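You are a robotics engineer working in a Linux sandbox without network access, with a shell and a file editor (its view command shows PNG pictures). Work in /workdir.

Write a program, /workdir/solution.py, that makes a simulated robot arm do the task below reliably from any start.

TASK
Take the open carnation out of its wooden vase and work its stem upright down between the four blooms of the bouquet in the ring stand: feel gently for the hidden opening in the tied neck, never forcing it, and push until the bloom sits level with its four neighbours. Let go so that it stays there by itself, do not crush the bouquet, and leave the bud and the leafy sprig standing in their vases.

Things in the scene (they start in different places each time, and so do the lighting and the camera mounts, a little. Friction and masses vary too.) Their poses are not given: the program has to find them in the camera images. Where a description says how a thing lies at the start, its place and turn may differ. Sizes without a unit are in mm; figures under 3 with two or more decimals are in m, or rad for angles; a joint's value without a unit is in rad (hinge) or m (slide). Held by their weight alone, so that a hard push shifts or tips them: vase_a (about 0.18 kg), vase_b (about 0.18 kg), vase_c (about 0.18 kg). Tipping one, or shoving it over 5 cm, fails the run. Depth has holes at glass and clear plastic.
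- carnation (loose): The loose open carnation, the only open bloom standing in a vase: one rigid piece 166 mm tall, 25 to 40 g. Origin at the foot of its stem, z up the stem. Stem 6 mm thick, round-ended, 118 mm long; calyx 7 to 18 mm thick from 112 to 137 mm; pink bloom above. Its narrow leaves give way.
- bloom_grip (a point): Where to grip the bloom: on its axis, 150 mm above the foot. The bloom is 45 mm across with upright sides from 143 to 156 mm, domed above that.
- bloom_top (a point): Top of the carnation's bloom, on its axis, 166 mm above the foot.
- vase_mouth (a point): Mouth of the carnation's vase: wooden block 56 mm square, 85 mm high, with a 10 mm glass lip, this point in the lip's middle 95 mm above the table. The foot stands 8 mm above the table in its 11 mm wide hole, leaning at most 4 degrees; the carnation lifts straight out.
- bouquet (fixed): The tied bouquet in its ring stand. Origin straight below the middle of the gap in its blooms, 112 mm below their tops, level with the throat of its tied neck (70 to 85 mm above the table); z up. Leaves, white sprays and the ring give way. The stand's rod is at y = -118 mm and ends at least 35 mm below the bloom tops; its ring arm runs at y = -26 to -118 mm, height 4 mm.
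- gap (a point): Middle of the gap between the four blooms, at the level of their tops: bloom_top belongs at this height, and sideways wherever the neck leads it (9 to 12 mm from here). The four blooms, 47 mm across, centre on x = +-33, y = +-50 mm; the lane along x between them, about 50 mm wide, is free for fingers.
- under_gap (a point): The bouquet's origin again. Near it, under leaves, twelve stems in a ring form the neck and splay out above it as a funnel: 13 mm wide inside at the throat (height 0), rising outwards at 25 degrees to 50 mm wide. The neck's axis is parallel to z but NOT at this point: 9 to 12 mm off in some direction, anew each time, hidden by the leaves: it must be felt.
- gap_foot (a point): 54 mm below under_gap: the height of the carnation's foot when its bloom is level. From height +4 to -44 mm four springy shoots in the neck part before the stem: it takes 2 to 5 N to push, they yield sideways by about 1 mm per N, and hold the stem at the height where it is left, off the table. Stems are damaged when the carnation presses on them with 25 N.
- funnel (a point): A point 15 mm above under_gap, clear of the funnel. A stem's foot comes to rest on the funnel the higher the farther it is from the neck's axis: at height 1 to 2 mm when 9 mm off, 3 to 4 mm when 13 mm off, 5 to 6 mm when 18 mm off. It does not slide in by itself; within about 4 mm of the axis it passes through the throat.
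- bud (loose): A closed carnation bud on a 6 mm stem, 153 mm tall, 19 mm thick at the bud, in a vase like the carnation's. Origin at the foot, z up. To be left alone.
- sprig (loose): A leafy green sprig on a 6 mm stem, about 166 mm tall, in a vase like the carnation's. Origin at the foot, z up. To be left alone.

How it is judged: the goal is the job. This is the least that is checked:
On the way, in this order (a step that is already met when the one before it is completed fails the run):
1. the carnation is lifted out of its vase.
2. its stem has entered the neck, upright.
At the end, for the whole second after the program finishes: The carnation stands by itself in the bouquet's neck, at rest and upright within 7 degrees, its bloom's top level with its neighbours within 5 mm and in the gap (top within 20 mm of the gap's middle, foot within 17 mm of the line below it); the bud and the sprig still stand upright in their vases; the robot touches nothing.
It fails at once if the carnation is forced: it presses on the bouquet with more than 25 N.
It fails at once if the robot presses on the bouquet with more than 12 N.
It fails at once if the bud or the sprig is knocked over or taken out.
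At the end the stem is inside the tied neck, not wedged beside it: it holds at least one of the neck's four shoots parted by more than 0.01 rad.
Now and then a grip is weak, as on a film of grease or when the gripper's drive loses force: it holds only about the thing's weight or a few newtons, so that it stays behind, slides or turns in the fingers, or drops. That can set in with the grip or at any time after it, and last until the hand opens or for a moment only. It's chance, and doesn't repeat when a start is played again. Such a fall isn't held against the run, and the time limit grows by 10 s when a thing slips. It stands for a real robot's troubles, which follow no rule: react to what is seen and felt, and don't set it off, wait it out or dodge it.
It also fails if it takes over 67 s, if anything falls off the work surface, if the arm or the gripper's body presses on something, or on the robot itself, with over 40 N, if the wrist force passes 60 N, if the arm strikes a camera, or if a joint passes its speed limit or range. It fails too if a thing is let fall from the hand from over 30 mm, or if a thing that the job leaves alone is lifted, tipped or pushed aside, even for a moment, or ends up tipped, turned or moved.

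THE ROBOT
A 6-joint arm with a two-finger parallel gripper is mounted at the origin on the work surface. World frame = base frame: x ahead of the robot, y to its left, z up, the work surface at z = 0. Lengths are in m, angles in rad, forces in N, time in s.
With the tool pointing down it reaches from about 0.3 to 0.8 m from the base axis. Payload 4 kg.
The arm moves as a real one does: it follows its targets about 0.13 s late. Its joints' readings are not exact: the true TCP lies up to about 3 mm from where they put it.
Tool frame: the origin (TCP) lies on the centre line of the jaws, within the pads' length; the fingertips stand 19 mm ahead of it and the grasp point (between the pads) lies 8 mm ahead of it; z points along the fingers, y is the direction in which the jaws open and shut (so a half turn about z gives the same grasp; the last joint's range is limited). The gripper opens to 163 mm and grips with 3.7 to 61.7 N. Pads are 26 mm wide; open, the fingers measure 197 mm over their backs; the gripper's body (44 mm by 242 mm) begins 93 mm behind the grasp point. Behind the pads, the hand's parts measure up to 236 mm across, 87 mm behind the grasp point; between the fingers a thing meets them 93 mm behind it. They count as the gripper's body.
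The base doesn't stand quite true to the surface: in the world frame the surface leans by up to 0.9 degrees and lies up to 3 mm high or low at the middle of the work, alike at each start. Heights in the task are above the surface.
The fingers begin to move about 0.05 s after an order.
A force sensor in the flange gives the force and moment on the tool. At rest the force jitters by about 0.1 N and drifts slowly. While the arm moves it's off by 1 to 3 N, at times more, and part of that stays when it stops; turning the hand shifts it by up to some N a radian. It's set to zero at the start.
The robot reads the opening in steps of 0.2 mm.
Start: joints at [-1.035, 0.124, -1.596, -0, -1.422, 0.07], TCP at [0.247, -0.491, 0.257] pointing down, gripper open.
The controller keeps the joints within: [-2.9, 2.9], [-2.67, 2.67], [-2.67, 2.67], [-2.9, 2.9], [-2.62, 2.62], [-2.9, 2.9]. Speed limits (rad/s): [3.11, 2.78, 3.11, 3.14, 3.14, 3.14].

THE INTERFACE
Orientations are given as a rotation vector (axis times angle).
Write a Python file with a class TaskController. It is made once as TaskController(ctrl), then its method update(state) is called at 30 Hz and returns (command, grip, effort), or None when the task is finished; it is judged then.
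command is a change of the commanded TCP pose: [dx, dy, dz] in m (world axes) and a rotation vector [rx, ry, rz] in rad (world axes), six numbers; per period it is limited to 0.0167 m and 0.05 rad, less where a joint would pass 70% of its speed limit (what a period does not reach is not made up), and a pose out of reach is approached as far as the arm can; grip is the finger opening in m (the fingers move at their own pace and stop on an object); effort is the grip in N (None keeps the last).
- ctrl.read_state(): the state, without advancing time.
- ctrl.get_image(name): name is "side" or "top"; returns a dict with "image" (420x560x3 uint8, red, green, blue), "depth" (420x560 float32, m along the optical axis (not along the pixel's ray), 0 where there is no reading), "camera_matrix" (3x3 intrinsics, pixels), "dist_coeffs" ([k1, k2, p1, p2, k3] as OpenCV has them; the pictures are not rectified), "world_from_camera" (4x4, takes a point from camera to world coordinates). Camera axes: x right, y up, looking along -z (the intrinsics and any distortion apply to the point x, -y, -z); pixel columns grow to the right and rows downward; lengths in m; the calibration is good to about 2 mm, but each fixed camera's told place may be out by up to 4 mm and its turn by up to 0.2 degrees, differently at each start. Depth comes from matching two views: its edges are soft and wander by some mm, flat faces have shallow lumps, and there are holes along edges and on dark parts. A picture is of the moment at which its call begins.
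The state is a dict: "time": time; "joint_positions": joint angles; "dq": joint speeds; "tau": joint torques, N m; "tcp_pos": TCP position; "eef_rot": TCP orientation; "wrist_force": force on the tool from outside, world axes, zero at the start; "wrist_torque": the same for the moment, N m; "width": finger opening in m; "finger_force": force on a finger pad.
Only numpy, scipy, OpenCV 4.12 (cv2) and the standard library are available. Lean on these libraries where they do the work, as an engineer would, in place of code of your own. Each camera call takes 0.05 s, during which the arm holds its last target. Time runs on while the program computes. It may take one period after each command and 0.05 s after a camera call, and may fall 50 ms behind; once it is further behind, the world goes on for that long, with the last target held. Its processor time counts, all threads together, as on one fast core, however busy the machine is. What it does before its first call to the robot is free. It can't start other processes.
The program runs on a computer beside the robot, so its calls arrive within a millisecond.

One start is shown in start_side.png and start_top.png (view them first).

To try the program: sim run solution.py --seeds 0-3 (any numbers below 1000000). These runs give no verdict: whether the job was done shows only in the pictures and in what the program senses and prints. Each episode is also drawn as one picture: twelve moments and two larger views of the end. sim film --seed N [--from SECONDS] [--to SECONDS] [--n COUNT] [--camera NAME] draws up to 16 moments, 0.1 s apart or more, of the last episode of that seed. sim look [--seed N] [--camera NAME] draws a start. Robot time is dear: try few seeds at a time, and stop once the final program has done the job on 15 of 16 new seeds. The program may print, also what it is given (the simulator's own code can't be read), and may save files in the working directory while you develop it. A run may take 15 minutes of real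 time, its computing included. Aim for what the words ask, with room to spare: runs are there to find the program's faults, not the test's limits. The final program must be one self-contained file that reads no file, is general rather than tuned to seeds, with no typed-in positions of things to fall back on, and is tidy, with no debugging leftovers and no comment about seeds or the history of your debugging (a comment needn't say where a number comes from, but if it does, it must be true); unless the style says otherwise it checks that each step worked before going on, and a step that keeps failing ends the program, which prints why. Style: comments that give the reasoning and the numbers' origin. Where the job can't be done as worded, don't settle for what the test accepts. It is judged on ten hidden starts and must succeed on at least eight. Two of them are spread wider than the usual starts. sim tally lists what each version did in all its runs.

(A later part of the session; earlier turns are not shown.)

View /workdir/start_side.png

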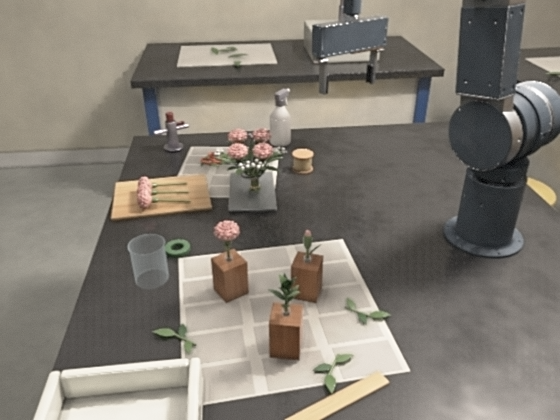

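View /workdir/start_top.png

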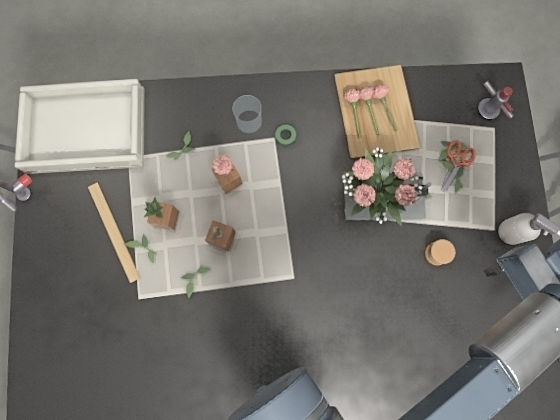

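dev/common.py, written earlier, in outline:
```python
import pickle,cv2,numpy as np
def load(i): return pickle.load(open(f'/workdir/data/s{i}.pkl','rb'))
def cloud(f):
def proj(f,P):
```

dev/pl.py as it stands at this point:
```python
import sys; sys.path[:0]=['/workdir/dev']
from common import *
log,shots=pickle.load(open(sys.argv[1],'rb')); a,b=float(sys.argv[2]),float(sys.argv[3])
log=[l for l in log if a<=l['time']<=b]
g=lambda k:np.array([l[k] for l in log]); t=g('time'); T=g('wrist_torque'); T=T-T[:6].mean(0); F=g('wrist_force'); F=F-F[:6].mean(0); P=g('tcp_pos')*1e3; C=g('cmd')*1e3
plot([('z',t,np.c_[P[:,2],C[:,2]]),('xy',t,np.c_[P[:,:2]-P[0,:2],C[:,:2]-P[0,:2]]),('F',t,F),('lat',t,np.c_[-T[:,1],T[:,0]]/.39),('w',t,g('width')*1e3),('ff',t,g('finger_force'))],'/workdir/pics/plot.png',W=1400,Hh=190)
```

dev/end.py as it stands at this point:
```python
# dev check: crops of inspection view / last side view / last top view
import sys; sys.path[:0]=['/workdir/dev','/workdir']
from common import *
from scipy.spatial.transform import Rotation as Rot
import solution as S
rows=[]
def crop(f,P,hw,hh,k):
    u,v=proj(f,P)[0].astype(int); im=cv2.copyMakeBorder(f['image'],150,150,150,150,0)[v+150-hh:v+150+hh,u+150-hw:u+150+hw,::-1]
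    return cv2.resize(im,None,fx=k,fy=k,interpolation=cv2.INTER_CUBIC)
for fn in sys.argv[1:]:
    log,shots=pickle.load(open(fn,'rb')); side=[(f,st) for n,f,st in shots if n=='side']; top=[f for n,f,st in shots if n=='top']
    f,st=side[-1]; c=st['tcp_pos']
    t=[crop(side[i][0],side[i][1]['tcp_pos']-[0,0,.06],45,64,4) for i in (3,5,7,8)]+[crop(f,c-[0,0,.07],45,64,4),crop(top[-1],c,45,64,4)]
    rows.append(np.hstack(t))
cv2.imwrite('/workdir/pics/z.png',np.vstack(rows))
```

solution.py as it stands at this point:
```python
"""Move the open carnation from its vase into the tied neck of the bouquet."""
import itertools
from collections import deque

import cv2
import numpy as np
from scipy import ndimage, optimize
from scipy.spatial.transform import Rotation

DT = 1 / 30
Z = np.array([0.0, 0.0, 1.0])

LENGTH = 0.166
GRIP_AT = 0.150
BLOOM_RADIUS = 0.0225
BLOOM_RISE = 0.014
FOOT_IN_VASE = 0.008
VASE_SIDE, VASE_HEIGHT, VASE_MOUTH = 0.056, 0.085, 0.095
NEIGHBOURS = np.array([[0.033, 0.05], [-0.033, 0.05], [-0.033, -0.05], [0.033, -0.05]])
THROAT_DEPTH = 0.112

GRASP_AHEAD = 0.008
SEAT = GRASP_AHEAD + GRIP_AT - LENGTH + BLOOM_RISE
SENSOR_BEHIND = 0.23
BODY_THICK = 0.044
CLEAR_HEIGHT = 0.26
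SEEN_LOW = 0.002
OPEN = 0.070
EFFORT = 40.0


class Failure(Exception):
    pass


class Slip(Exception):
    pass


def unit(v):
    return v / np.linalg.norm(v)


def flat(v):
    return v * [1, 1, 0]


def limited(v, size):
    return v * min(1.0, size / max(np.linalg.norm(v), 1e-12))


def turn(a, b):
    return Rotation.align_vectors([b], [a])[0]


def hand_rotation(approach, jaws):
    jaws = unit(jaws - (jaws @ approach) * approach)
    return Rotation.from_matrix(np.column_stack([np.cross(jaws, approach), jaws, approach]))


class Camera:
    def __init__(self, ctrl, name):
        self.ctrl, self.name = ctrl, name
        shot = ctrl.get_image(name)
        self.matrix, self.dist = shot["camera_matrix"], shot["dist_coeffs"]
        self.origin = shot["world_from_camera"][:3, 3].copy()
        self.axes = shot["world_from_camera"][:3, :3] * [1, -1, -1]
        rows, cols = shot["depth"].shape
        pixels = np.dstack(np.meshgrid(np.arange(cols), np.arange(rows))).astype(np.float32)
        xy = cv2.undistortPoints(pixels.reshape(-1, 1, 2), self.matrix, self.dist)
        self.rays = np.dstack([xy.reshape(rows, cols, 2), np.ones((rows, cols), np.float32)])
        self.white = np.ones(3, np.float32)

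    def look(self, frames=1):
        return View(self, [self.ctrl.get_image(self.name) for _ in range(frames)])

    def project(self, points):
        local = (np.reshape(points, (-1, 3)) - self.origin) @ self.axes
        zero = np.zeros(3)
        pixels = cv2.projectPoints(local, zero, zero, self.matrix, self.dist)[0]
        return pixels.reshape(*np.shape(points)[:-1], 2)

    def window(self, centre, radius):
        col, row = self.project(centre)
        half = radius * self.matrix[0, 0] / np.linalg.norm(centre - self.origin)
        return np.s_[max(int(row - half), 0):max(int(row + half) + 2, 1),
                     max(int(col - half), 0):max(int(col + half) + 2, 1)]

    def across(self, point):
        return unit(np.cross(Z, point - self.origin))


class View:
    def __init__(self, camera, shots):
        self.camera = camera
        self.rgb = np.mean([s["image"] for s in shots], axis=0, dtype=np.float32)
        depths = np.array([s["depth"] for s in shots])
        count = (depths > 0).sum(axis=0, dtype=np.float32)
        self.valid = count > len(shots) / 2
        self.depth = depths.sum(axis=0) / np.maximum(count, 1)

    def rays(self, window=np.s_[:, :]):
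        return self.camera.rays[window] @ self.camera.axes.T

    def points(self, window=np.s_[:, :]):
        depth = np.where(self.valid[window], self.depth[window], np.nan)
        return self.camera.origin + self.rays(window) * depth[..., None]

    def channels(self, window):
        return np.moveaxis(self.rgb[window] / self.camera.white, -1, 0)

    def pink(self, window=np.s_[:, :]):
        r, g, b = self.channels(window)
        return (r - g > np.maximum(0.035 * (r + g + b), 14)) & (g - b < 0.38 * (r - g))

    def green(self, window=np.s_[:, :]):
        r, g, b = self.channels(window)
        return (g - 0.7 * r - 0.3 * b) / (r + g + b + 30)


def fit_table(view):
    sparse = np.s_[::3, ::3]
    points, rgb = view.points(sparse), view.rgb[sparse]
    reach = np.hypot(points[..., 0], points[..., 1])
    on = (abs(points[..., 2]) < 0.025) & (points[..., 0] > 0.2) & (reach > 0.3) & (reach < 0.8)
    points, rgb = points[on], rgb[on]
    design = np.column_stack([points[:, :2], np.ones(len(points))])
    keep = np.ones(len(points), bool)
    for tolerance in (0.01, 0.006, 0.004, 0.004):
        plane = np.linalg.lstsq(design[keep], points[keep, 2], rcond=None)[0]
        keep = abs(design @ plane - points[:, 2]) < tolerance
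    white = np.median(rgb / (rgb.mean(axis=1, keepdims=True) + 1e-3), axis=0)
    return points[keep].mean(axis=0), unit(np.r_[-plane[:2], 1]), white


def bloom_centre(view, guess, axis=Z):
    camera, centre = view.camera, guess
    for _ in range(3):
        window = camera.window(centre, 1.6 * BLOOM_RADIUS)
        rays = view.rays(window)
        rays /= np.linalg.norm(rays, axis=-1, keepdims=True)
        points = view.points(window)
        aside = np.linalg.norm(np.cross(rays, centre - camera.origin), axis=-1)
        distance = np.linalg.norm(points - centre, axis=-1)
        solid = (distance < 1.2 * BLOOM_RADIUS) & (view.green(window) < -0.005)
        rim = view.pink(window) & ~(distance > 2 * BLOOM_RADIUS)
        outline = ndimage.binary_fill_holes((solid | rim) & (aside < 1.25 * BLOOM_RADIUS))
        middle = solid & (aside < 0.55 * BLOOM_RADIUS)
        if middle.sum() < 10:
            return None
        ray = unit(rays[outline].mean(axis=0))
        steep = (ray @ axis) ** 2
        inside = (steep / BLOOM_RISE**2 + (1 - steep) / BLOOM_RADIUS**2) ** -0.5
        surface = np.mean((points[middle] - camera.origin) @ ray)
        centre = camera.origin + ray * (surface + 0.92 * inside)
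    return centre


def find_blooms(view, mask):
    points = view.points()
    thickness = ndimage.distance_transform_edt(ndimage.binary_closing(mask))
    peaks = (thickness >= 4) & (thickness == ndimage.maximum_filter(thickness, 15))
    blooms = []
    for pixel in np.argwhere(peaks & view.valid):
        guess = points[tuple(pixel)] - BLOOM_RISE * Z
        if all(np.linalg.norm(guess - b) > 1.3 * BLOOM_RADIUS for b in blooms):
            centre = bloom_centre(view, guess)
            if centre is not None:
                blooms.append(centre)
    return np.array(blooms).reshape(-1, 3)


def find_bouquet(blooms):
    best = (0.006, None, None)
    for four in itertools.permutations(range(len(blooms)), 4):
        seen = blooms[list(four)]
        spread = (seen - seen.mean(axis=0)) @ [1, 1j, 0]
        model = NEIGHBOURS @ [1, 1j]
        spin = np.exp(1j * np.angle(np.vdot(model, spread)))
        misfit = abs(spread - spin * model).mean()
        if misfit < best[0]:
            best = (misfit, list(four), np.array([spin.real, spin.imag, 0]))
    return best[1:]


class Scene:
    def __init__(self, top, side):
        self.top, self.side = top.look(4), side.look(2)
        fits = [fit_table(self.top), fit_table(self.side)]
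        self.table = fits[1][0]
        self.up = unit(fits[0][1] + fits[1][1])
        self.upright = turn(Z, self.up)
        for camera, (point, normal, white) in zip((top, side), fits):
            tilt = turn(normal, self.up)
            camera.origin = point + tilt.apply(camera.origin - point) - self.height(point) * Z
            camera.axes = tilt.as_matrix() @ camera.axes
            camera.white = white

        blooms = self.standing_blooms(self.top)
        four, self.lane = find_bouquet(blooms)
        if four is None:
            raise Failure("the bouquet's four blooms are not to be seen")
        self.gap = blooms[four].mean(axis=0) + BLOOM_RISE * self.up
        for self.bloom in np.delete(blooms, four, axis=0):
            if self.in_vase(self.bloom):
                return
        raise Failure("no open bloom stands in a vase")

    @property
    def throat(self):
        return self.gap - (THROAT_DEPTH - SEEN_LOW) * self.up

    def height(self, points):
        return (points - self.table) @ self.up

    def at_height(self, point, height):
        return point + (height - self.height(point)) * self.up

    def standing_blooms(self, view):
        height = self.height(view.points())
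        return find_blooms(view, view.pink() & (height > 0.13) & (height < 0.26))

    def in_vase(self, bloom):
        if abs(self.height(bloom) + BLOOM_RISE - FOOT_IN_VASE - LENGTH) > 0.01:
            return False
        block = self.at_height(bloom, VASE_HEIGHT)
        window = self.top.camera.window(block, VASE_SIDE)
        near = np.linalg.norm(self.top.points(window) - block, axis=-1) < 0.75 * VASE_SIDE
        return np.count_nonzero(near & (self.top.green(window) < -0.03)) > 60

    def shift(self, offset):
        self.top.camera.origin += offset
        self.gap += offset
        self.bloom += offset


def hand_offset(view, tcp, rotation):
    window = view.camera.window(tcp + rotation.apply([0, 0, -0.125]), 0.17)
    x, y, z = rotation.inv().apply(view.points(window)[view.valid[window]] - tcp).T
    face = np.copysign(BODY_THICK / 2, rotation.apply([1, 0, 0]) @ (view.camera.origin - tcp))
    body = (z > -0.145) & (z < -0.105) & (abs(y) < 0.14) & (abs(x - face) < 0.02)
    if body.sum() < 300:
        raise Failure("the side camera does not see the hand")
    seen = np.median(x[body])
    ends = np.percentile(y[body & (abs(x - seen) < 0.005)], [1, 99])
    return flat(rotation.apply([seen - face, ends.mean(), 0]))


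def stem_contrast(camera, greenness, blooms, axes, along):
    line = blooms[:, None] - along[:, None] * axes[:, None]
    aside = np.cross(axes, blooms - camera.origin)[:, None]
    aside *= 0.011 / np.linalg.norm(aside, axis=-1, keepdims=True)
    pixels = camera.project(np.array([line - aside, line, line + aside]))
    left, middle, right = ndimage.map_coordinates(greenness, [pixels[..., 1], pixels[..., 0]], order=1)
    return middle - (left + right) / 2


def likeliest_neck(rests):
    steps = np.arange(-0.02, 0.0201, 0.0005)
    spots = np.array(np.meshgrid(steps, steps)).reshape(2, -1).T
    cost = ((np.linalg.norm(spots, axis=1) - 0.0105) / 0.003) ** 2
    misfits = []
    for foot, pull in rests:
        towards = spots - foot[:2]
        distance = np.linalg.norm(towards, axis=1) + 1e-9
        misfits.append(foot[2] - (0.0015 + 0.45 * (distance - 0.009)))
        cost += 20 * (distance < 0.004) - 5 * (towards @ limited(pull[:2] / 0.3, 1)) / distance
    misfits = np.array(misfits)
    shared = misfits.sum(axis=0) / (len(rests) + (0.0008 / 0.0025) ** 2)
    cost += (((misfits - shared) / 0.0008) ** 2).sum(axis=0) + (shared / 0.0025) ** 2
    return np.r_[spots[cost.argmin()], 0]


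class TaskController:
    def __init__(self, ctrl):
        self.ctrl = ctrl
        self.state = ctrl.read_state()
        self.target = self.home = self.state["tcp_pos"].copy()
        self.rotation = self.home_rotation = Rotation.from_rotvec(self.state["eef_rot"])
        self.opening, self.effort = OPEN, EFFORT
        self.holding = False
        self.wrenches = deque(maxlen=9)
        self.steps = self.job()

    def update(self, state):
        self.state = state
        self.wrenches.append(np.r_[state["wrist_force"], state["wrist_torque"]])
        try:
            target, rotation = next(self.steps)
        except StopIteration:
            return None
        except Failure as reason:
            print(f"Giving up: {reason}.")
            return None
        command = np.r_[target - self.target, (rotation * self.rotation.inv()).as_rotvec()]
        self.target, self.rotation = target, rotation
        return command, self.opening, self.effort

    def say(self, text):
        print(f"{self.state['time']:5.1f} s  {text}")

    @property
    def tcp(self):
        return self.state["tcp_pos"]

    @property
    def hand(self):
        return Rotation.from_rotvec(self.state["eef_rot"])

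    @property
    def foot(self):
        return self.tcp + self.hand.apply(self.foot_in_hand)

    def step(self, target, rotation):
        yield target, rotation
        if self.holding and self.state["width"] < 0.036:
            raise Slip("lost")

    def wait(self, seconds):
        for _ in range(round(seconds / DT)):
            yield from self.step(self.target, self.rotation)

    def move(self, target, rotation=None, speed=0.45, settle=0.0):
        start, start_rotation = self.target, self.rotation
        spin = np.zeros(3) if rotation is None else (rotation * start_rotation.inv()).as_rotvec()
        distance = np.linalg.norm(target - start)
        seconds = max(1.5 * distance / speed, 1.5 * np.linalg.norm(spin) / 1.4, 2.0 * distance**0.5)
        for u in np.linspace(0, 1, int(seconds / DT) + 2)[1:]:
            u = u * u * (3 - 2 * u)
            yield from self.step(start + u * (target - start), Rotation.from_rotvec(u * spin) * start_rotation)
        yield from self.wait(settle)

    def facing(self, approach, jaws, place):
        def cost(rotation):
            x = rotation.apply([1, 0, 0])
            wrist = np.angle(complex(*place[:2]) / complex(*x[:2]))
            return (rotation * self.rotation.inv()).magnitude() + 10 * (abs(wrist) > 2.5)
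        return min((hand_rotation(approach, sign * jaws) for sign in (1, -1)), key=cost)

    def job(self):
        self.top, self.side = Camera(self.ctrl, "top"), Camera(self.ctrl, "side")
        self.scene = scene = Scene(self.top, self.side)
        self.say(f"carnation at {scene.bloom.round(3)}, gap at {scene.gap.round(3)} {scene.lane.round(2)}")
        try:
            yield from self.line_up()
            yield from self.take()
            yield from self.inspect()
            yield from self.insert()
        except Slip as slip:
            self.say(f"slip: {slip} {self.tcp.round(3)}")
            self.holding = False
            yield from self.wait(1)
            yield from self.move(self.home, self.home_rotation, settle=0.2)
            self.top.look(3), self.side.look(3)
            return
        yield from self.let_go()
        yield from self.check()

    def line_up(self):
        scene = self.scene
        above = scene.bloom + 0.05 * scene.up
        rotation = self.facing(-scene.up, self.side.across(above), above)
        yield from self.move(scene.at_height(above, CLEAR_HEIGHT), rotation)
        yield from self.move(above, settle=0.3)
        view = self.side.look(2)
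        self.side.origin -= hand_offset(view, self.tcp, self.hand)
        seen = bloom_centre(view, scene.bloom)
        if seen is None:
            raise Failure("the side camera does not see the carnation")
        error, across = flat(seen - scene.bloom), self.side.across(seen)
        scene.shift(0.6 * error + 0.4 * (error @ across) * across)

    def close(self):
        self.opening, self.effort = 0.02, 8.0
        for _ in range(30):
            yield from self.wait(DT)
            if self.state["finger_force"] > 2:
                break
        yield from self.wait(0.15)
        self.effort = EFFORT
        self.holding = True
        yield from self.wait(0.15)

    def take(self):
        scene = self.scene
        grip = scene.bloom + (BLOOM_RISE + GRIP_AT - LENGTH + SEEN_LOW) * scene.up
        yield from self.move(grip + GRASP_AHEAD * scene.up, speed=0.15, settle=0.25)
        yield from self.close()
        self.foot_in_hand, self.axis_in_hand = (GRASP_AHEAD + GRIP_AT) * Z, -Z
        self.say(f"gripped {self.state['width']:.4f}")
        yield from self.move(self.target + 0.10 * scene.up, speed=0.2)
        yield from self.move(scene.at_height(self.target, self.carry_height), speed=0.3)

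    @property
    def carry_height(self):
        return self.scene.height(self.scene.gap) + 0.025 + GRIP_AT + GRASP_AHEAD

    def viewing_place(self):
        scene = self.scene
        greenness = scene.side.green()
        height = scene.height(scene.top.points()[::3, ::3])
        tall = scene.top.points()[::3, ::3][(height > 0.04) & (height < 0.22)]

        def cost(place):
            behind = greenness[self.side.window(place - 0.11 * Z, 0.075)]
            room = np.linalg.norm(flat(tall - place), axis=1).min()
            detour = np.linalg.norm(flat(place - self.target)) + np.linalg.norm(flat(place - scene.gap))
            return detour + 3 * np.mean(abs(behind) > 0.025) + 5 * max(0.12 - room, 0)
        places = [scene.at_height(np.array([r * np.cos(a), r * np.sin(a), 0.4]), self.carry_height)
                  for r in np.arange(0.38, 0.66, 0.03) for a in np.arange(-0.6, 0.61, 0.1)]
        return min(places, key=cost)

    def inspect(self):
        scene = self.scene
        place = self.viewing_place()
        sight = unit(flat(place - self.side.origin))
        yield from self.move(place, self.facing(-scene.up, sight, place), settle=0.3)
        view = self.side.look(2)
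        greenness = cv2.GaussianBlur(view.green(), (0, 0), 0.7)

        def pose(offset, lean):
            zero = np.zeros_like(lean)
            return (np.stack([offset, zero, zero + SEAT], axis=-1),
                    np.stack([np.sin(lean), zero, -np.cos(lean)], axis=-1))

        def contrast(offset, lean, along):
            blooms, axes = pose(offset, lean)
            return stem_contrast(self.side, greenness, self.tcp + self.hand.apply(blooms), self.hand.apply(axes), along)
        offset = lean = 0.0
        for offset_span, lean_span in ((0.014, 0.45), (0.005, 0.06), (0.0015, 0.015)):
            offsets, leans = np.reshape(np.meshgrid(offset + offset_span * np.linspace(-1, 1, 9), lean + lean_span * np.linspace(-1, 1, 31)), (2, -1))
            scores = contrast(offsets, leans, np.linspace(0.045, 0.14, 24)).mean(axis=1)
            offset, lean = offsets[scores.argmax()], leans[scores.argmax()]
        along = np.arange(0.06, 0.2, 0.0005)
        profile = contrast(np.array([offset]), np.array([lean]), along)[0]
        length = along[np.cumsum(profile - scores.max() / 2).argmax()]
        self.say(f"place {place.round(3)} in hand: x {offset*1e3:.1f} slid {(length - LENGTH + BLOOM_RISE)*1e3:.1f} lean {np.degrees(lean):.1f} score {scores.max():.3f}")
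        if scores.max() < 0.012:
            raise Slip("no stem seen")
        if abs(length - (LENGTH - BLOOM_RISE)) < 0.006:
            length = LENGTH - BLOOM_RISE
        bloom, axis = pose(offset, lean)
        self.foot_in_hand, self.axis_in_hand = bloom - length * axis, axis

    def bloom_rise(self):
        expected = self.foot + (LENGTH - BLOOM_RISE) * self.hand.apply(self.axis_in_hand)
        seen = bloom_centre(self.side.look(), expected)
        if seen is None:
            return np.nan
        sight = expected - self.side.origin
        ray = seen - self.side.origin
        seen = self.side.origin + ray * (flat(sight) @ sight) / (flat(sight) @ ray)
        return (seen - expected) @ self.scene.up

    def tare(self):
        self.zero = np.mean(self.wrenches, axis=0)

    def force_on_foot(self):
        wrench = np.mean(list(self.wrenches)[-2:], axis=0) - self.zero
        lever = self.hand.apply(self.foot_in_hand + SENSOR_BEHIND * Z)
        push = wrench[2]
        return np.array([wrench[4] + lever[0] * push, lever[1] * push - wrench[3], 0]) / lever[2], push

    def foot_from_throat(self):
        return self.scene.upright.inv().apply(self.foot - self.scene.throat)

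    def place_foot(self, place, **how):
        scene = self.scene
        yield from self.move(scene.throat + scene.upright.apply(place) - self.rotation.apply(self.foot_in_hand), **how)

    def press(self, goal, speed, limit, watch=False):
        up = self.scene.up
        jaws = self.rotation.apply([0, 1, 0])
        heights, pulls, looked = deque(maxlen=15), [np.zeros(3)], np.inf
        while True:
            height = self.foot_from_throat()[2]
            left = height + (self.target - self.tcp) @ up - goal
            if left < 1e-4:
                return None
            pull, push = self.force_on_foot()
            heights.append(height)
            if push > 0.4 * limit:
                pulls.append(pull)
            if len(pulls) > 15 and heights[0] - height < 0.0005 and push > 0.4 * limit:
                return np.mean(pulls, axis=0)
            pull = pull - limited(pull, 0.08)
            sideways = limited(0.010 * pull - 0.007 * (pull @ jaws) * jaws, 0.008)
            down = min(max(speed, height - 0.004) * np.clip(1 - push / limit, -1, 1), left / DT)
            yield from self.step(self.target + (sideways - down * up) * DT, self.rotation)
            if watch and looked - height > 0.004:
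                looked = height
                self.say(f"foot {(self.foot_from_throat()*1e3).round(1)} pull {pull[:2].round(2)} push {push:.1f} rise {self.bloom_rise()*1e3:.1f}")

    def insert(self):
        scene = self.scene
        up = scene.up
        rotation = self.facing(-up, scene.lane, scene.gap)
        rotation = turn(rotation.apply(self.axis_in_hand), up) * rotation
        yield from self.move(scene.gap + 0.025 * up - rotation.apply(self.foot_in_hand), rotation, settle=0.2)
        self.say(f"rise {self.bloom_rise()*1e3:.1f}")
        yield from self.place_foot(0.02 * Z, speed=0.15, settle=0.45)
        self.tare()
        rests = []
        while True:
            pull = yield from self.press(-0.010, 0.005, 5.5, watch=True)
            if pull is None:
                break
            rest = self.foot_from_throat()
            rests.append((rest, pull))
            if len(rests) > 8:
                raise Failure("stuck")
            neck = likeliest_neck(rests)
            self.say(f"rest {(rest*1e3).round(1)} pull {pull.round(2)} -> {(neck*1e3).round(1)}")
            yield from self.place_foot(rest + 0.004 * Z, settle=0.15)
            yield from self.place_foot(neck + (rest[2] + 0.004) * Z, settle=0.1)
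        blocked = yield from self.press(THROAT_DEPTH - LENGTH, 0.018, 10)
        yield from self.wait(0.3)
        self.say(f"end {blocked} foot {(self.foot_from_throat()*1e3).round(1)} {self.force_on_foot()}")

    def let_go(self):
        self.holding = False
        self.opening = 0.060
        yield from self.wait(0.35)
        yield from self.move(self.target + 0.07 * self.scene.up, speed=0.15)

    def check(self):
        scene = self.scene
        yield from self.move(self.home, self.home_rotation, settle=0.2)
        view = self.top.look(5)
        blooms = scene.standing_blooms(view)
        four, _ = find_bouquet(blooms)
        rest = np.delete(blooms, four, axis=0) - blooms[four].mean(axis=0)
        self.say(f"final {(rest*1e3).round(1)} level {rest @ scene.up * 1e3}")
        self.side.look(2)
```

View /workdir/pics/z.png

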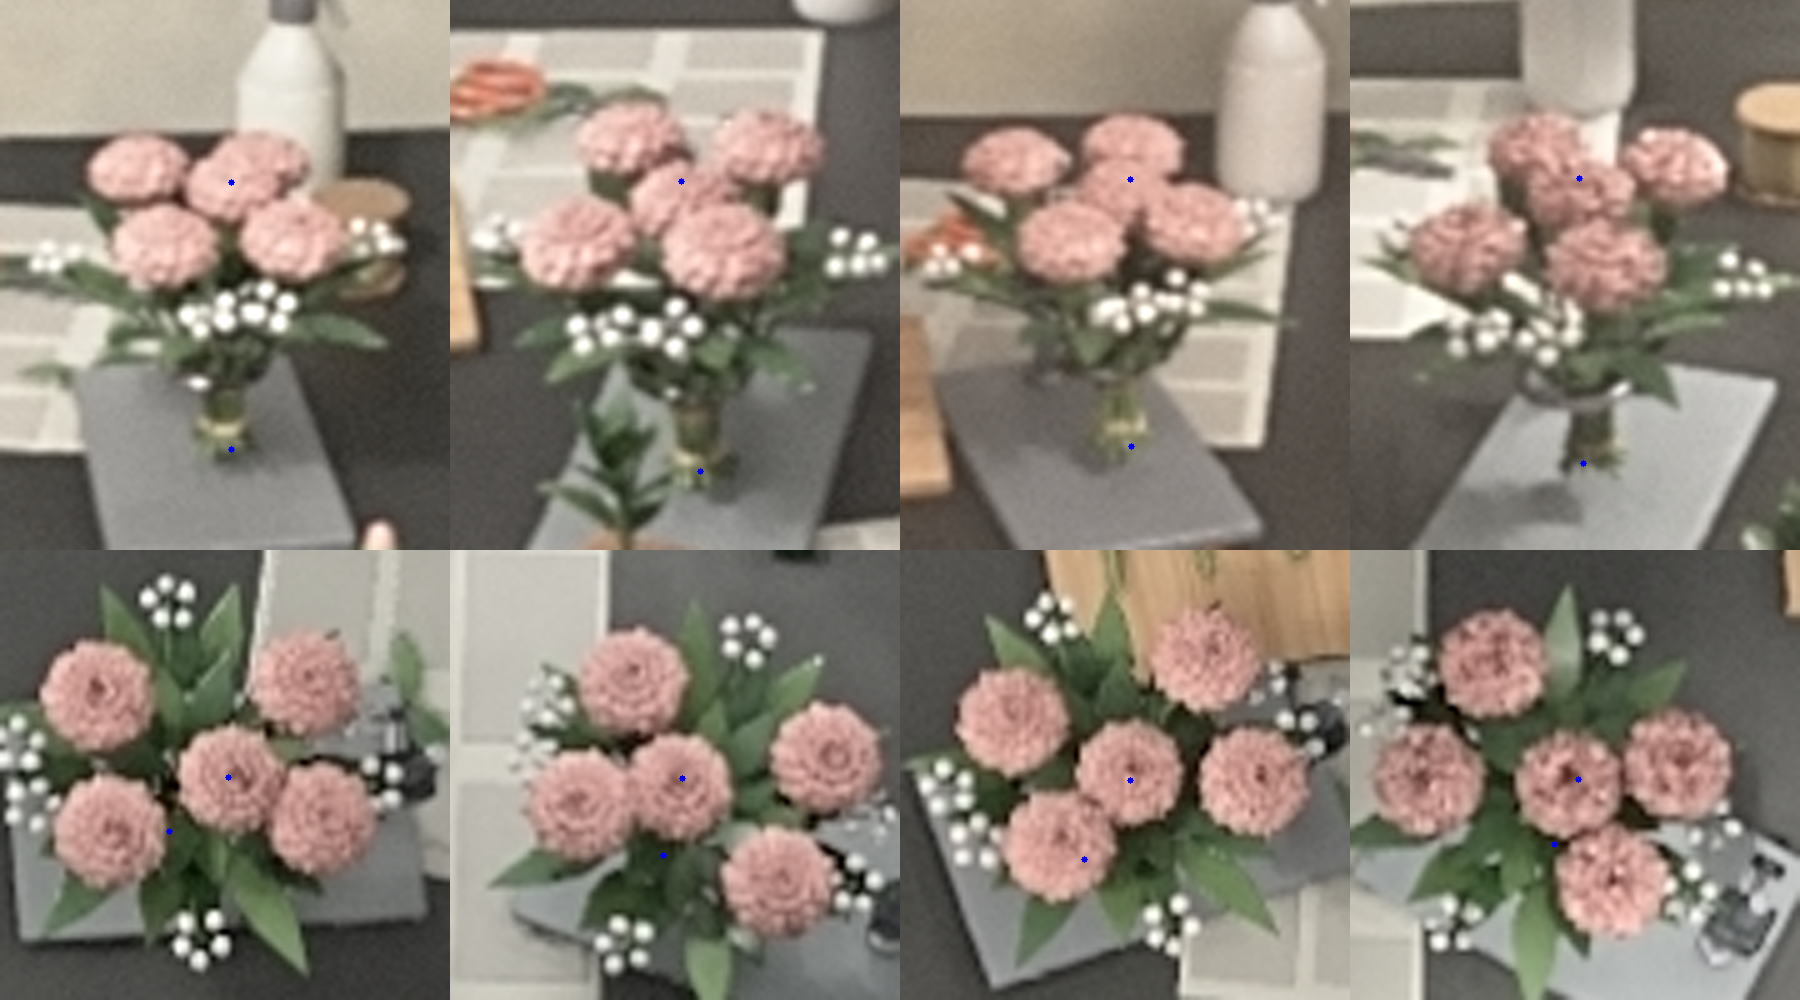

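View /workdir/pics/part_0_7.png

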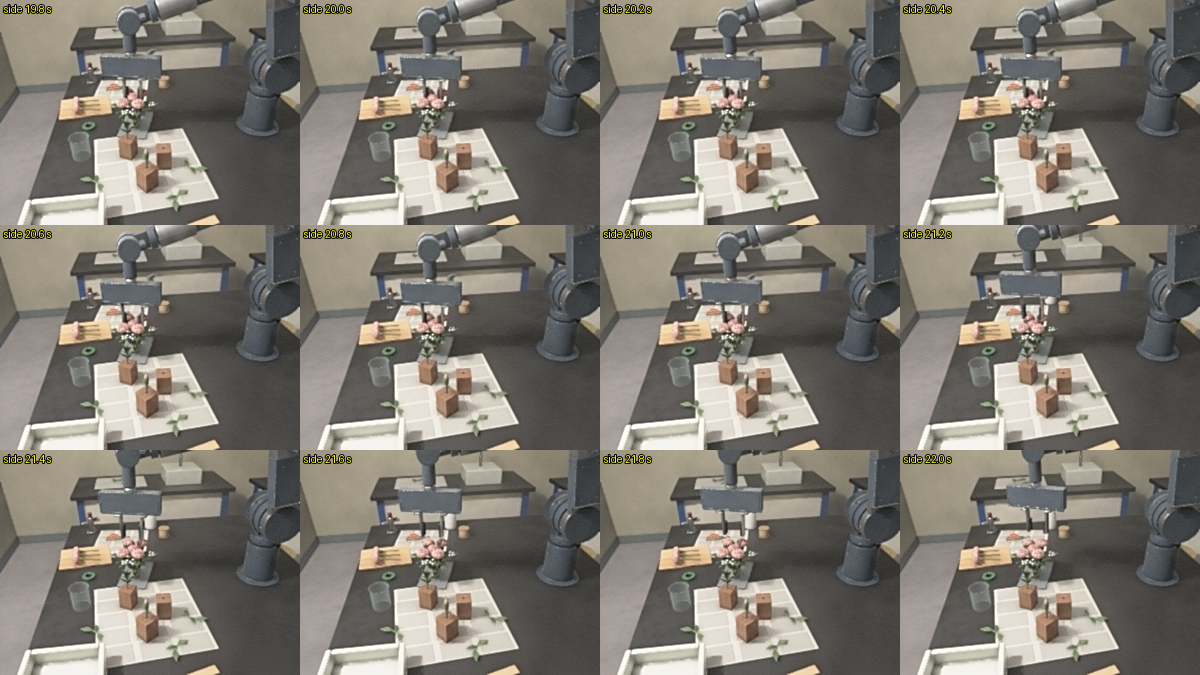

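```bash
cd /workdir; python3 - <<'E'
s=open('solution.py').read()
s=s.replace("def bloom_centre(view, guess, axis=Z):","def bloom_centre(view, guess, others=(), axis=Z):")
s=s.replace('''        outline = ndimage.binary_fill_holes((solid | rim) & (aside < 1.25 * BLOOM_RADIUS))
''','''        own = aside < 1.25 * BLOOM_RADIUS
        for other in others:
            own &= aside < np.linalg.norm(np.cross(rays, other - camera.origin), axis=-1)
        outline = ndimage.binary_fill_holes((solid | rim) & own)
''')
a=s.index("    blooms = []\n    for pixel"); b=s.index("def find_bouquet")
s=s[:a]+'''    guesses = []
    for pixel in np.argwhere(peaks & view.valid):
        guess = points[tuple(pixel)] - BLOOM_RISE * Z
        if all(np.linalg.norm(guess - g) > 1.3 * BLOOM_RADIUS for g in guesses):
            guesses.append(guess)
    blooms = [bloom_centre(view, g, [o for o in guesses if o is not g]) for g in guesses]
    return np.array([b for b in blooms if b is not None]).reshape(-1, 3)


'''+s[b:]
open('solution.py','w').write(s)
E
cat > dev/rep.py <<'E'
import sys; sys.path[:0]=['/workdir/dev','/workdir']
from common import *
import solution as S
from scipy.spatial.transform import Rotation as Rot
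np.set_printoptions(precision=1,suppress=True,linewidth=170)
R={1:'216778124',2:'216780233',3:'217120056',4:'217124015',5:'217134547',6:'217147217',7:'217288571',8:'217298595',9:'217299525',10:'217328731'}
class C:
    def __init__(s,shots): s.q={n:[(f,st) for m,f,st in shots if m==n] for n in('top','side')}
    def get_image(s,n): f,s.st=s.q[n].pop(0); return f
def setup(fn):
    log,shots=pickle.load(open(f'/workdir/data/r{fn}.pkl','rb')); c=C(shots)
    top,side=S.Camera(c,'top'),S.Camera(c,'side'); sc=S.Scene(top,side)
    v=side.look(2); off=S.hand_offset(v,c.st['tcp_pos'],Rot.from_rotvec(c.st['eef_rot'])); side.origin-=off
    seen=S.bloom_centre(v,sc.bloom); e,a=S.flat(seen-sc.bloom),side.across(seen); dz=seen[2]-sc.bloom[2]; sh=.6*e+.4*(e@a)*a; sc.shift(sh)
    return log,c,top,side,sc,off,sh,dz
E
cat > dev/t1.py <<'E'
from rep import *
tiles=[]
for s,fn in R.items():
    log,c,top,side,sc,off,sh,dz=setup(fn)
    v=side.look(2); st=c.st
    w=side.window(st['tcp_pos']-[0,0,.08],.11)
    ch=np.linalg.norm(v.rgb-sc.side.rgb,axis=-1)/(sc.side.rgb.sum(-1)/3+v.rgb.sum(-1)/3+40)
    g=v.green(); dg=g-sc.side.green()
    F=lambda a:cv2.resize(cv2.cvtColor(np.clip(a,0,255).astype(np.uint8),cv2.COLOR_GRAY2BGR)[:,a.shape[1]//4:-a.shape[1]//4],(200,400))
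    tiles.append(np.vstack([F(ch[w]*500),F(128+dg[w]*2000),F(v.valid[w]*255.)]))
    v2=side.look(); st2=c.st; H=Rot.from_rotvec(st2['eef_rot']); b=S.bloom_centre(v2,st2['tcp_pos']+H.apply([0,0,S.SEAT]))
    vt=top.look(5); B=sc.standing_blooms(vt); four,_=S.find_bouquet(B); rest=np.delete(B,four,0)[0]
    l=[l for l in log if l['finger_force']>30][-1]
    print(s,'up',np.degrees(sc.up[:2]).round(2).tolist(),'side off',off[:2]*1e3,'top',sh[:2]*1e3,'dz %.1f'%(dz*1e3),'bloom in hand',H.inv().apply(b-st2['tcp_pos'])*1e3,'final',(rest-B[four].mean(0))*1e3,'hand',(l['tcp_pos']-sc.gap)*1e3,'regap',(B[four].mean(0)+.014*sc.up-sc.gap)*1e3)
cv2.imwrite('/workdir/pics/z.png',np.hstack(tiles))
E
cd dev; python3 t1.py
```

View /workdir/pics/z.png

```text
1 up [-0.2, -0.51] side off [ 0.3 -3. ] top [ 4.5 -2. ] dz -0.5 bloom in hand [5.  8.7 7.6] final [4.4 2.4 1.1] hand [ 6.5 -0.9 -5.9] regap [-0.3  0.1  0.3]
2 up [-0.33, -0.44] side off [3.2 1. ] top [-3.6  1.5] dz -3.0 bloom in hand [-5.2  4.7 10.2] final [-7.3  3.9 -1.4] hand [-6.4  1.  -5.9] regap [ 0.4 -0.1 -0.1]
3 up [-0.25, -0.29] side off [ 0.9 -0.3] top [-3.1  2.1] dz 0.1 bloom in hand [1.  1.3 4.7] final [-10.6  -8.6   3.3] hand [ -7.5 -10.   -5.9] regap [-0.1 -0.1  0.1]
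4 up [-0.14, -0.53] side off [-0.4 -3.1] top [-2.4 -1.5] dz -2.0 bloom in hand [1.2 5.9 9.2] final [-7.9 -9.9  2.3] hand [ -3.8 -10.8  -6. ] regap [-0.2 -0.1  0.1]
5 up [-0.18, -0.51] side off [ 0.5 -1.7] top [-0.1  1. ] dz 0.8 bloom in hand [-0.4 -0.3  6.2] final [-12.   -2.9   2.4] hand [-9.6 -3.1 -5.9] regap [ 0.4 -0.1 -0. ]
6 up [-0.3, -0.39] side off [-0.2 -0.3] top [1.2 0.7] dz 0.3 bloom in hand [3.5 1.9 6.3] final [-1.5 -9.3  0.6] hand [  3.4 -11.5  -5.9] regap [-0.5  0.6 -0.1]
7 up [-0.32, -0.44] side off [1.6 4. ] top [-1.1  1.8] dz 0.4 bloom in hand [-0.4  3.1  9.5] final [-4.2 14.2  0.6] hand [ 0.   9.8 -5.8] regap [-0.5  0.2  0.1]
8 up [-0.19, -0.35] side off [-2.1 -5.2] top [1.8 3.4] dz -0.8 bloom in hand [-0.3  6.5  9.1] final [  7.3 -10.7 -10. ] hand [  9.3 -10.  -18.1] regap [-0.3  0.2  0.1]
9 up [-0.22, -0.55] side off [2.2 0.2] top [-4.7  0.6] dz -2.5 bloom in hand [ 7.8  3.7 11. ] final [-11.3   2.4  -2.4] hand [-8.8  1.6 -5.9] regap [-0.1  0.5  0.1]
10 up [-0.21, -0.6] side off [-1.7  2.4] top [1.4 1.3] dz 0.4 bloom in hand [-3.6  4.8 13.8] final [-0.7  7.9 -4.2] hand [-2.9  2.9 -5.9] regap [-0.1  0.2  0.1]
```

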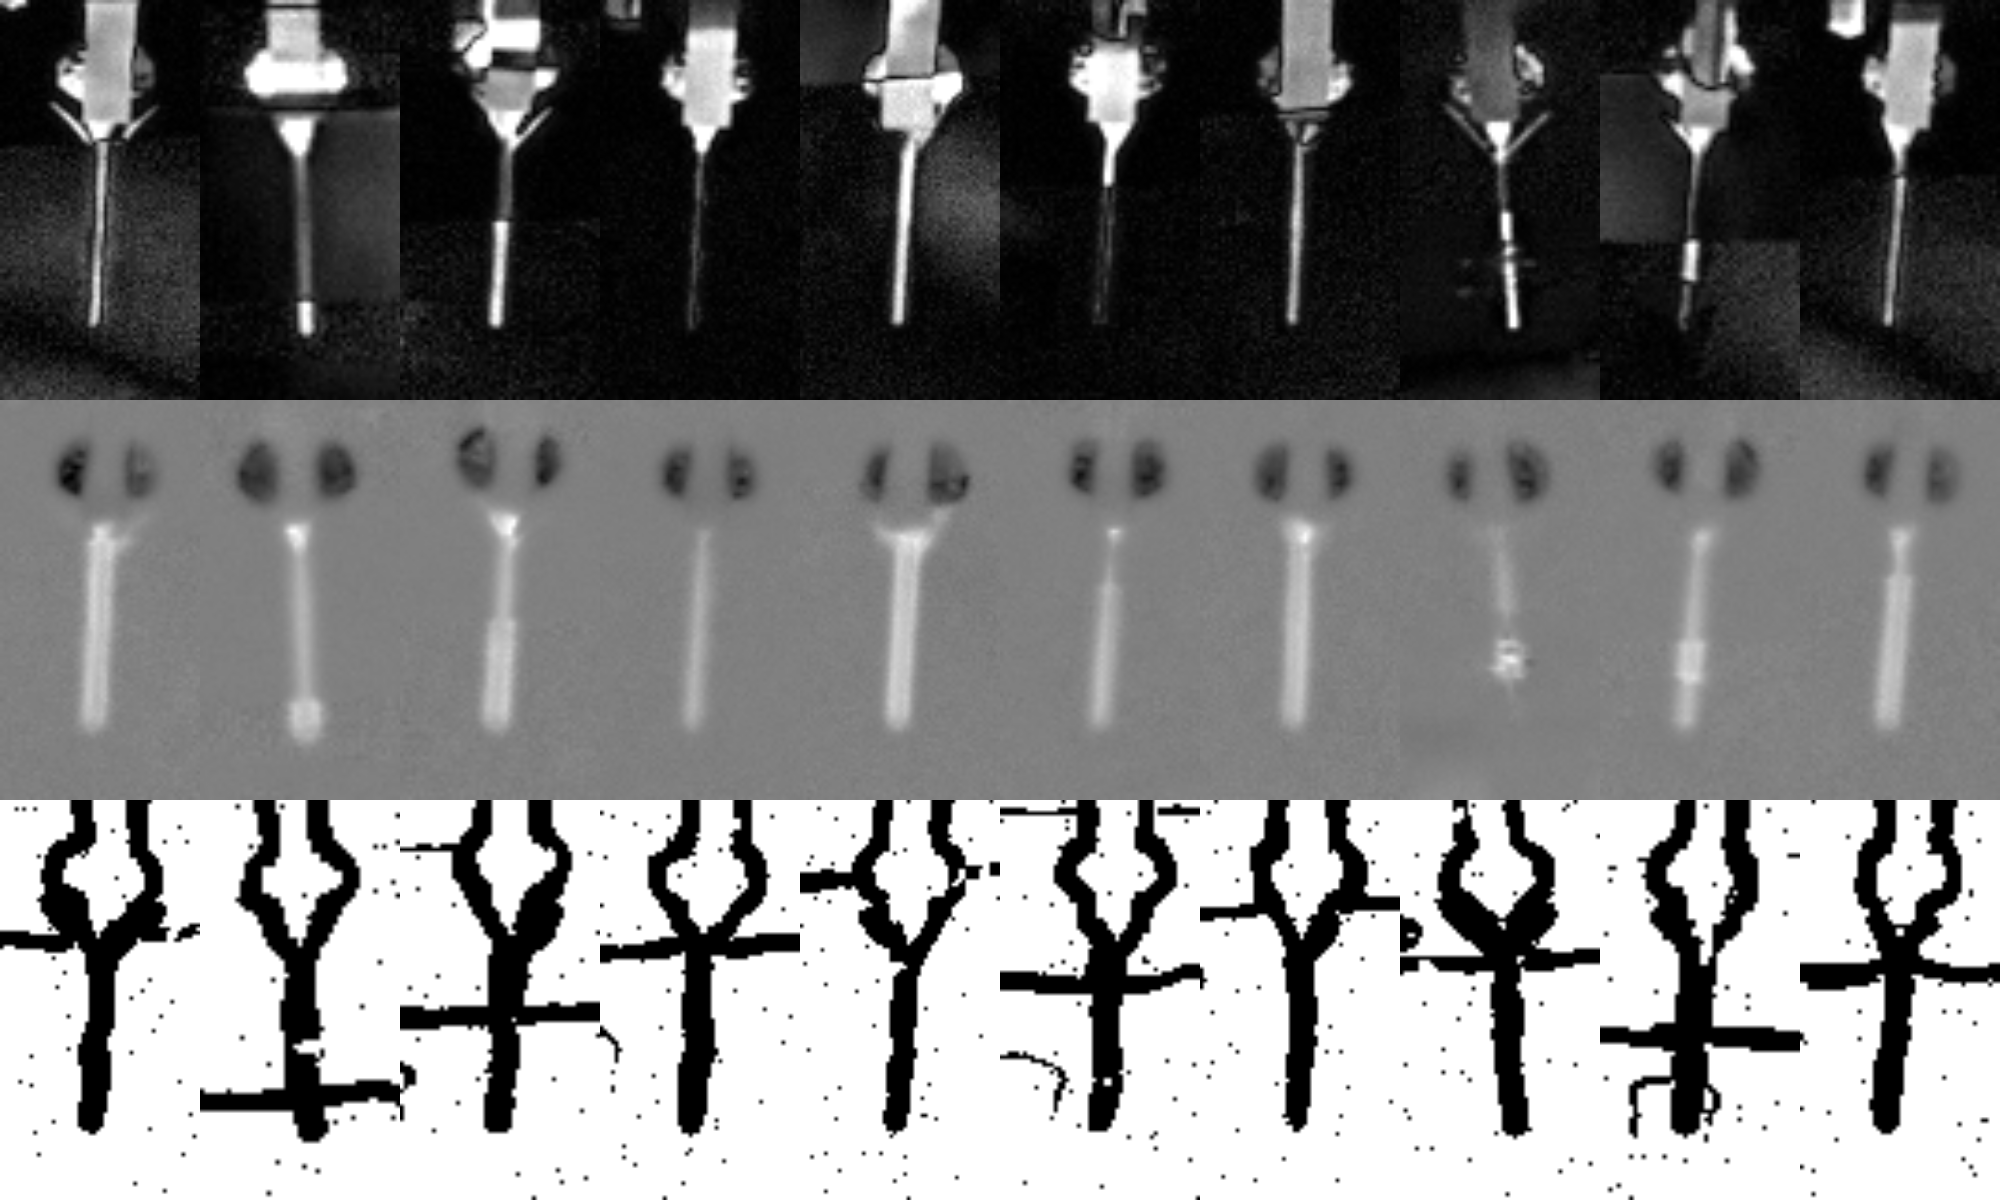

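```bash
cd /workdir/dev; cat > t2.py <<'E'
from rep import *
from scipy.optimize import least_squares
L=sum([pickle.load(open(f'/workdir/data/r{fn}.pkl','rb'))[0][::6] for fn in R.values()],[])
Q=np.array([l['joint_positions'] for l in L]); P=np.array([l['tcp_pos'] for l in L]); H=Rot.from_rotvec([l['eef_rot'] for l in L])
E_=lambda a,x:Rot.from_euler(a,x)
for s4 in(1,-1):
  for s6 in (1,-1):
    F=E_('z',Q[:,0])*E_('y',Q[:,1]-Q[:,2])*E_('z',s4*Q[:,3])*E_('y',-Q[:,4])*E_('z',s6*Q[:,5]); D=F.inv()*H
    print(s4,s6,D.mean().as_rotvec(),'%.5f'%(D*D.mean().inv()).magnitude().max())
A=[E_('z',Q[:,0]),E_('z',Q[:,0])*E_('y',Q[:,1]),E_('z',Q[:,0])*E_('y',Q[:,1]-Q[:,2])]
def res(x): return (A[0].apply([x[0],x[1],x[2]])+A[1].apply([x[7],0,x[3]])+A[2].apply([x[4],0,x[5]])+H.apply([0,0,x[6]])-P).ravel()
s=least_squares(res,[0,0,.3,.4,0,.4,.3,0]); print(s.x.round(4).tolist(),abs(s.fun).max())
for s,fn in R.items():
    log,c,top,side,sc,off,sh,dz=setup(fn); side.look(2)
    ff=[l['finger_force'] for l in log if l['grip']==.02][15:]; 
    B=sc.standing_blooms(sc.top); N=B[S.find_bouquet(B)[0]]
    out=[]
    while len(c.q['side'])>(2 if s>2 else 0):
        v=side.look(); st=c.st; Hh=Rot.from_rotvec(st['eef_rot']); e=st['tcp_pos']+Hh.apply([0,0,S.SEAT])
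        w=side.window(e,.045); rays=v.rays(w); sight=S.flat(e-side.origin); on=side.origin+rays*((sight@sight)/(rays@sight))[...,None]-e
        pts=v.points(w)-e; lat=on@side.across(e)
        m=(v.green(w)<-.012)&(abs(lat)<.014)&(np.linalg.norm(S.flat(pts),axis=-1)<.028)
        m2=v.pink(w)&(abs(lat)<.012)&~(np.linalg.norm(S.flat(pts),axis=-1)>.035)
        b=S.bloom_centre(v,e,N); r=b-side.origin; b=side.origin+r*(sight@sight)/(sight@r)-e
        out.append([(e-sc.gap)[2]+.014,b[2],on[m][:,2].mean(),np.percentile(on[m2][:,2],97)-.014])
    print(s,'ff min',min(ff)); print((np.array(out).T*1e3).round(0).astype(int))
E
python3 t2.py
```

```text
1 1 [ 0.  -0.   3.1] 0.00000
1 -1 [ 0.   0.  -0.2] 3.12990
-1 1 [ 0.  -0.  -3.1] 0.04090
-1 -1 [-0.   0.  -0.2] 3.12758
[-0.0, -0.0386, 0.2993, 0.362, 0.0004, 0.5097, 0.3253, -0.0001] 0.0011128139548582938
1 ff min 39.992728068027645
[[188  73  66  59  53  47  40  34  27  21  15   9]
 [  1  -1   1   3   4   6   7   5  -3  -7  -7  -3]
 [ -4  -9  -9  -8  -6  -9  -6  -4  -7  -4   0   3]
 [  6   3   4   2   4   7   7   6   6  12  18  24]]
2 ff min 39.99272800167091
[[192  73  66  59  53  47  40  34  28  21  15   9]
 [ -2  -3  -3  -4  -2  -2  -2  -3  -7  -6  -8  -6]
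 [ -5  -7  -8 -10  -8  -7  -8 -11 -11  -9  -2  -2]
 [  3   1   3   1   2   2   3   3   1   2  -3  10]]
3 ff min 39.99239943281282
[[188  77  72  68  64  60  56  58  54  50]
 [  2   1   0   1  -1   1   1  -1   2   0]
 [  1  -4  -3  -3  -6  -6  -7  -8  -9  -9]
 [  4   6   4   5   3   5   6   1   6   2]]
4 ff min 39.9923716160265
[[189  76  72  68  64  60  55  51  47]
 [ -3  -4  -3  -3  -3  -2  -2  -1  -2]
 [ -6  -8 -13 -13 -14 -11  -9 -10  -9]
 [  2  -1  -1  -2  -1  -1  -1   0  -2]]
5 ff min 39.91204568068497
[[190  76  71  68  64  59  62  58  61  57  52  49]
 [  0  -1  -1  -1  -1  -1  -3  -1  -1  -1   0  -2]
 [ -2  -2  -3  -4  -4  -5  -4  -7  -5  -5  -6  -7]
 [  6   5   7   6   5   7   1   6   7   6   7   5]]
6 ff min 39.95953859004658
[[190  76  72  68  64  60  65  60  63  58  61  56  52  48]
 [  1   0  -1  -1  -4  -6  -3  -2  -2  -4  -1  -3  -3  -3]
 [ -2  -3  -4  -3  -7 -10  -9 -10  -5  -8  -3  -8  -8 -10]
 [  3   3   2   1   3  -1   3   4   1   3   3   4   4   5]]
7 ff min 39.99243409372866
[[189  77  71  68  64  60  56  51  47]
 [ -3  -1  -2  -2  -2  -2  -1  -2  -2]
 [ -6  -6  -9  -9  -7  -9  -7  -6  -7]
 [  0   3   3   3   4   1   1   0   2]]
8 ff min 39.99234982416965
[[175  59  55  51  47  43  39  35  30]
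 [ -2   0   0   0   1   1  -2  -2  -5]
 [ -8  -7  -9  -9  -7  -5  -7  -7  -8]
 [ -2   0   0   0  -2  -1   1   2   1]]
9 ff min 39.92021754820598
[[189  76  72  68  64  60  55  51  47]
 [ -3  -3  -3  -4  -3  -3  -2   0  -1]
 [ -4  -8  -8  -7 -11  -9 -10  -9 -10]
 [  2   0   0   1   0   2   3   2   1]]
10 ff min 2.1915447066809257
[[189  76  72  68  64  60  56  52  48]
 [ -7  -6  -7  -8  -5  -5  -5  -4  -5]
 [-12  -7 -10 -10 -10  -8  -8 -10 -10]
 [ -4  -1  -2  -4  -3  -4  -3  -3  -4]]
```

```bash
cd /workdir; python3 - <<'E'
import pickle
log,_=pickle.load(open('data/r217328731.pkl','rb'))
p=None
for l in log:
    k=(round(l['finger_force']),round(l['width']*1e3,1),l['grip'])
    if k!=p: print('%.2f'%l['time'],k,l['tcp_pos'].round(3))
    p=k
E
```

```text
0.00 (0, 163.3, 0.07) [ 0.247 -0.491  0.257]
0.47 (0, 162.6, 0.07) [ 0.247 -0.491  0.257]
0.50 (0, 159.1, 0.07) [ 0.247 -0.491  0.258]
0.53 (0, 153.9, 0.07) [ 0.247 -0.491  0.258]
0.57 (0, 148.2, 0.07) [ 0.247 -0.491  0.259]
0.60 (0, 142.1, 0.07) [ 0.248 -0.49   0.259]
0.63 (0, 135.7, 0.07) [ 0.248 -0.489  0.26 ]
0.67 (0, 129.1, 0.07) [ 0.249 -0.486  0.26 ]
0.70 (0, 122.5, 0.07) [ 0.25  -0.482  0.259]
0.73 (0, 116.1, 0.07) [ 0.251 -0.478  0.259]
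0.77 (0, 109.5, 0.07) [ 0.253 -0.473  0.258]
0.80 (0, 102.9, 0.07) [ 0.254 -0.467  0.258]
0.83 (0, 96.3, 0.07) [ 0.256 -0.461  0.258]
0.87 (0, 89.9, 0.07) [ 0.258 -0.455  0.258]
0.90 (0, 83.3, 0.07) [ 0.26  -0.448  0.258]
0.93 (0, 76.9, 0.07) [ 0.262 -0.441  0.259]
0.97 (0, 73.4, 0.07) [ 0.265 -0.433  0.259]
1.00 (0, 71.7, 0.07) [ 0.267 -0.425  0.259]
1.03 (0, 70.8, 0.07) [ 0.27  -0.417  0.259]
1.07 (0, 70.3, 0.07) [ 0.273 -0.408  0.259]
1.10 (0, 70.1, 0.07) [ 0.276 -0.398  0.259]
4.60 (0, 70.1, 0.02) [0.478 0.257 0.165]
4.67 (0, 69.1, 0.02) [0.478 0.257 0.165]
4.70 (0, 65.8, 0.02) [0.478 0.257 0.165]
4.73 (0, 60.7, 0.02) [0.478 0.257 0.165]
4.77 (0, 54.8, 0.02) [0.478 0.257 0.165]
4.80 (0, 48.6, 0.02) [0.478 0.257 0.165]
4.83 (8, 44.6, 0.02) [0.478 0.257 0.165]
5.00 (40, 43.9, 0.02) [0.479 0.257 0.166]
8.87 (30, 43.9, 0.02) [ 0.382 -0.011  0.371]
8.90 (9, 44.6, 0.02) [ 0.383 -0.014  0.371]
8.93 (3, 44.8, 0.02) [ 0.385 -0.019  0.371]
8.97 (2, 44.8, 0.02) [ 0.388 -0.024  0.371]
9.00 (40, 43.9, 0.02) [ 0.39  -0.029  0.371]
20.52 (40, 43.9, 0.06) [ 0.5   -0.268  0.181]
20.58 (0, 44.6, 0.06) [ 0.5   -0.268  0.181]
20.62 (0, 48.1, 0.06) [ 0.5   -0.268  0.181]
20.65 (0, 53.1, 0.06) [ 0.5   -0.268  0.181]
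20.68 (0, 56.6, 0.06) [ 0.5   -0.268  0.181]
20.72 (0, 58.3, 0.06) [ 0.5   -0.268  0.181]
20.75 (0, 59.2, 0.06) [ 0.5   -0.268  0.181]
20.78 (0, 59.7, 0.06) [ 0.5   -0.268  0.181]
20.85 (0, 59.9, 0.06) [ 0.5   -0.268  0.181]
24.28 (0, 59.9, None) [ 0.248 -0.491  0.258]
```

```bash
cd /workdir; python3 dev/pl.py data/r217147217.pkl 13 24
```

View /workdir/pics/plot.png

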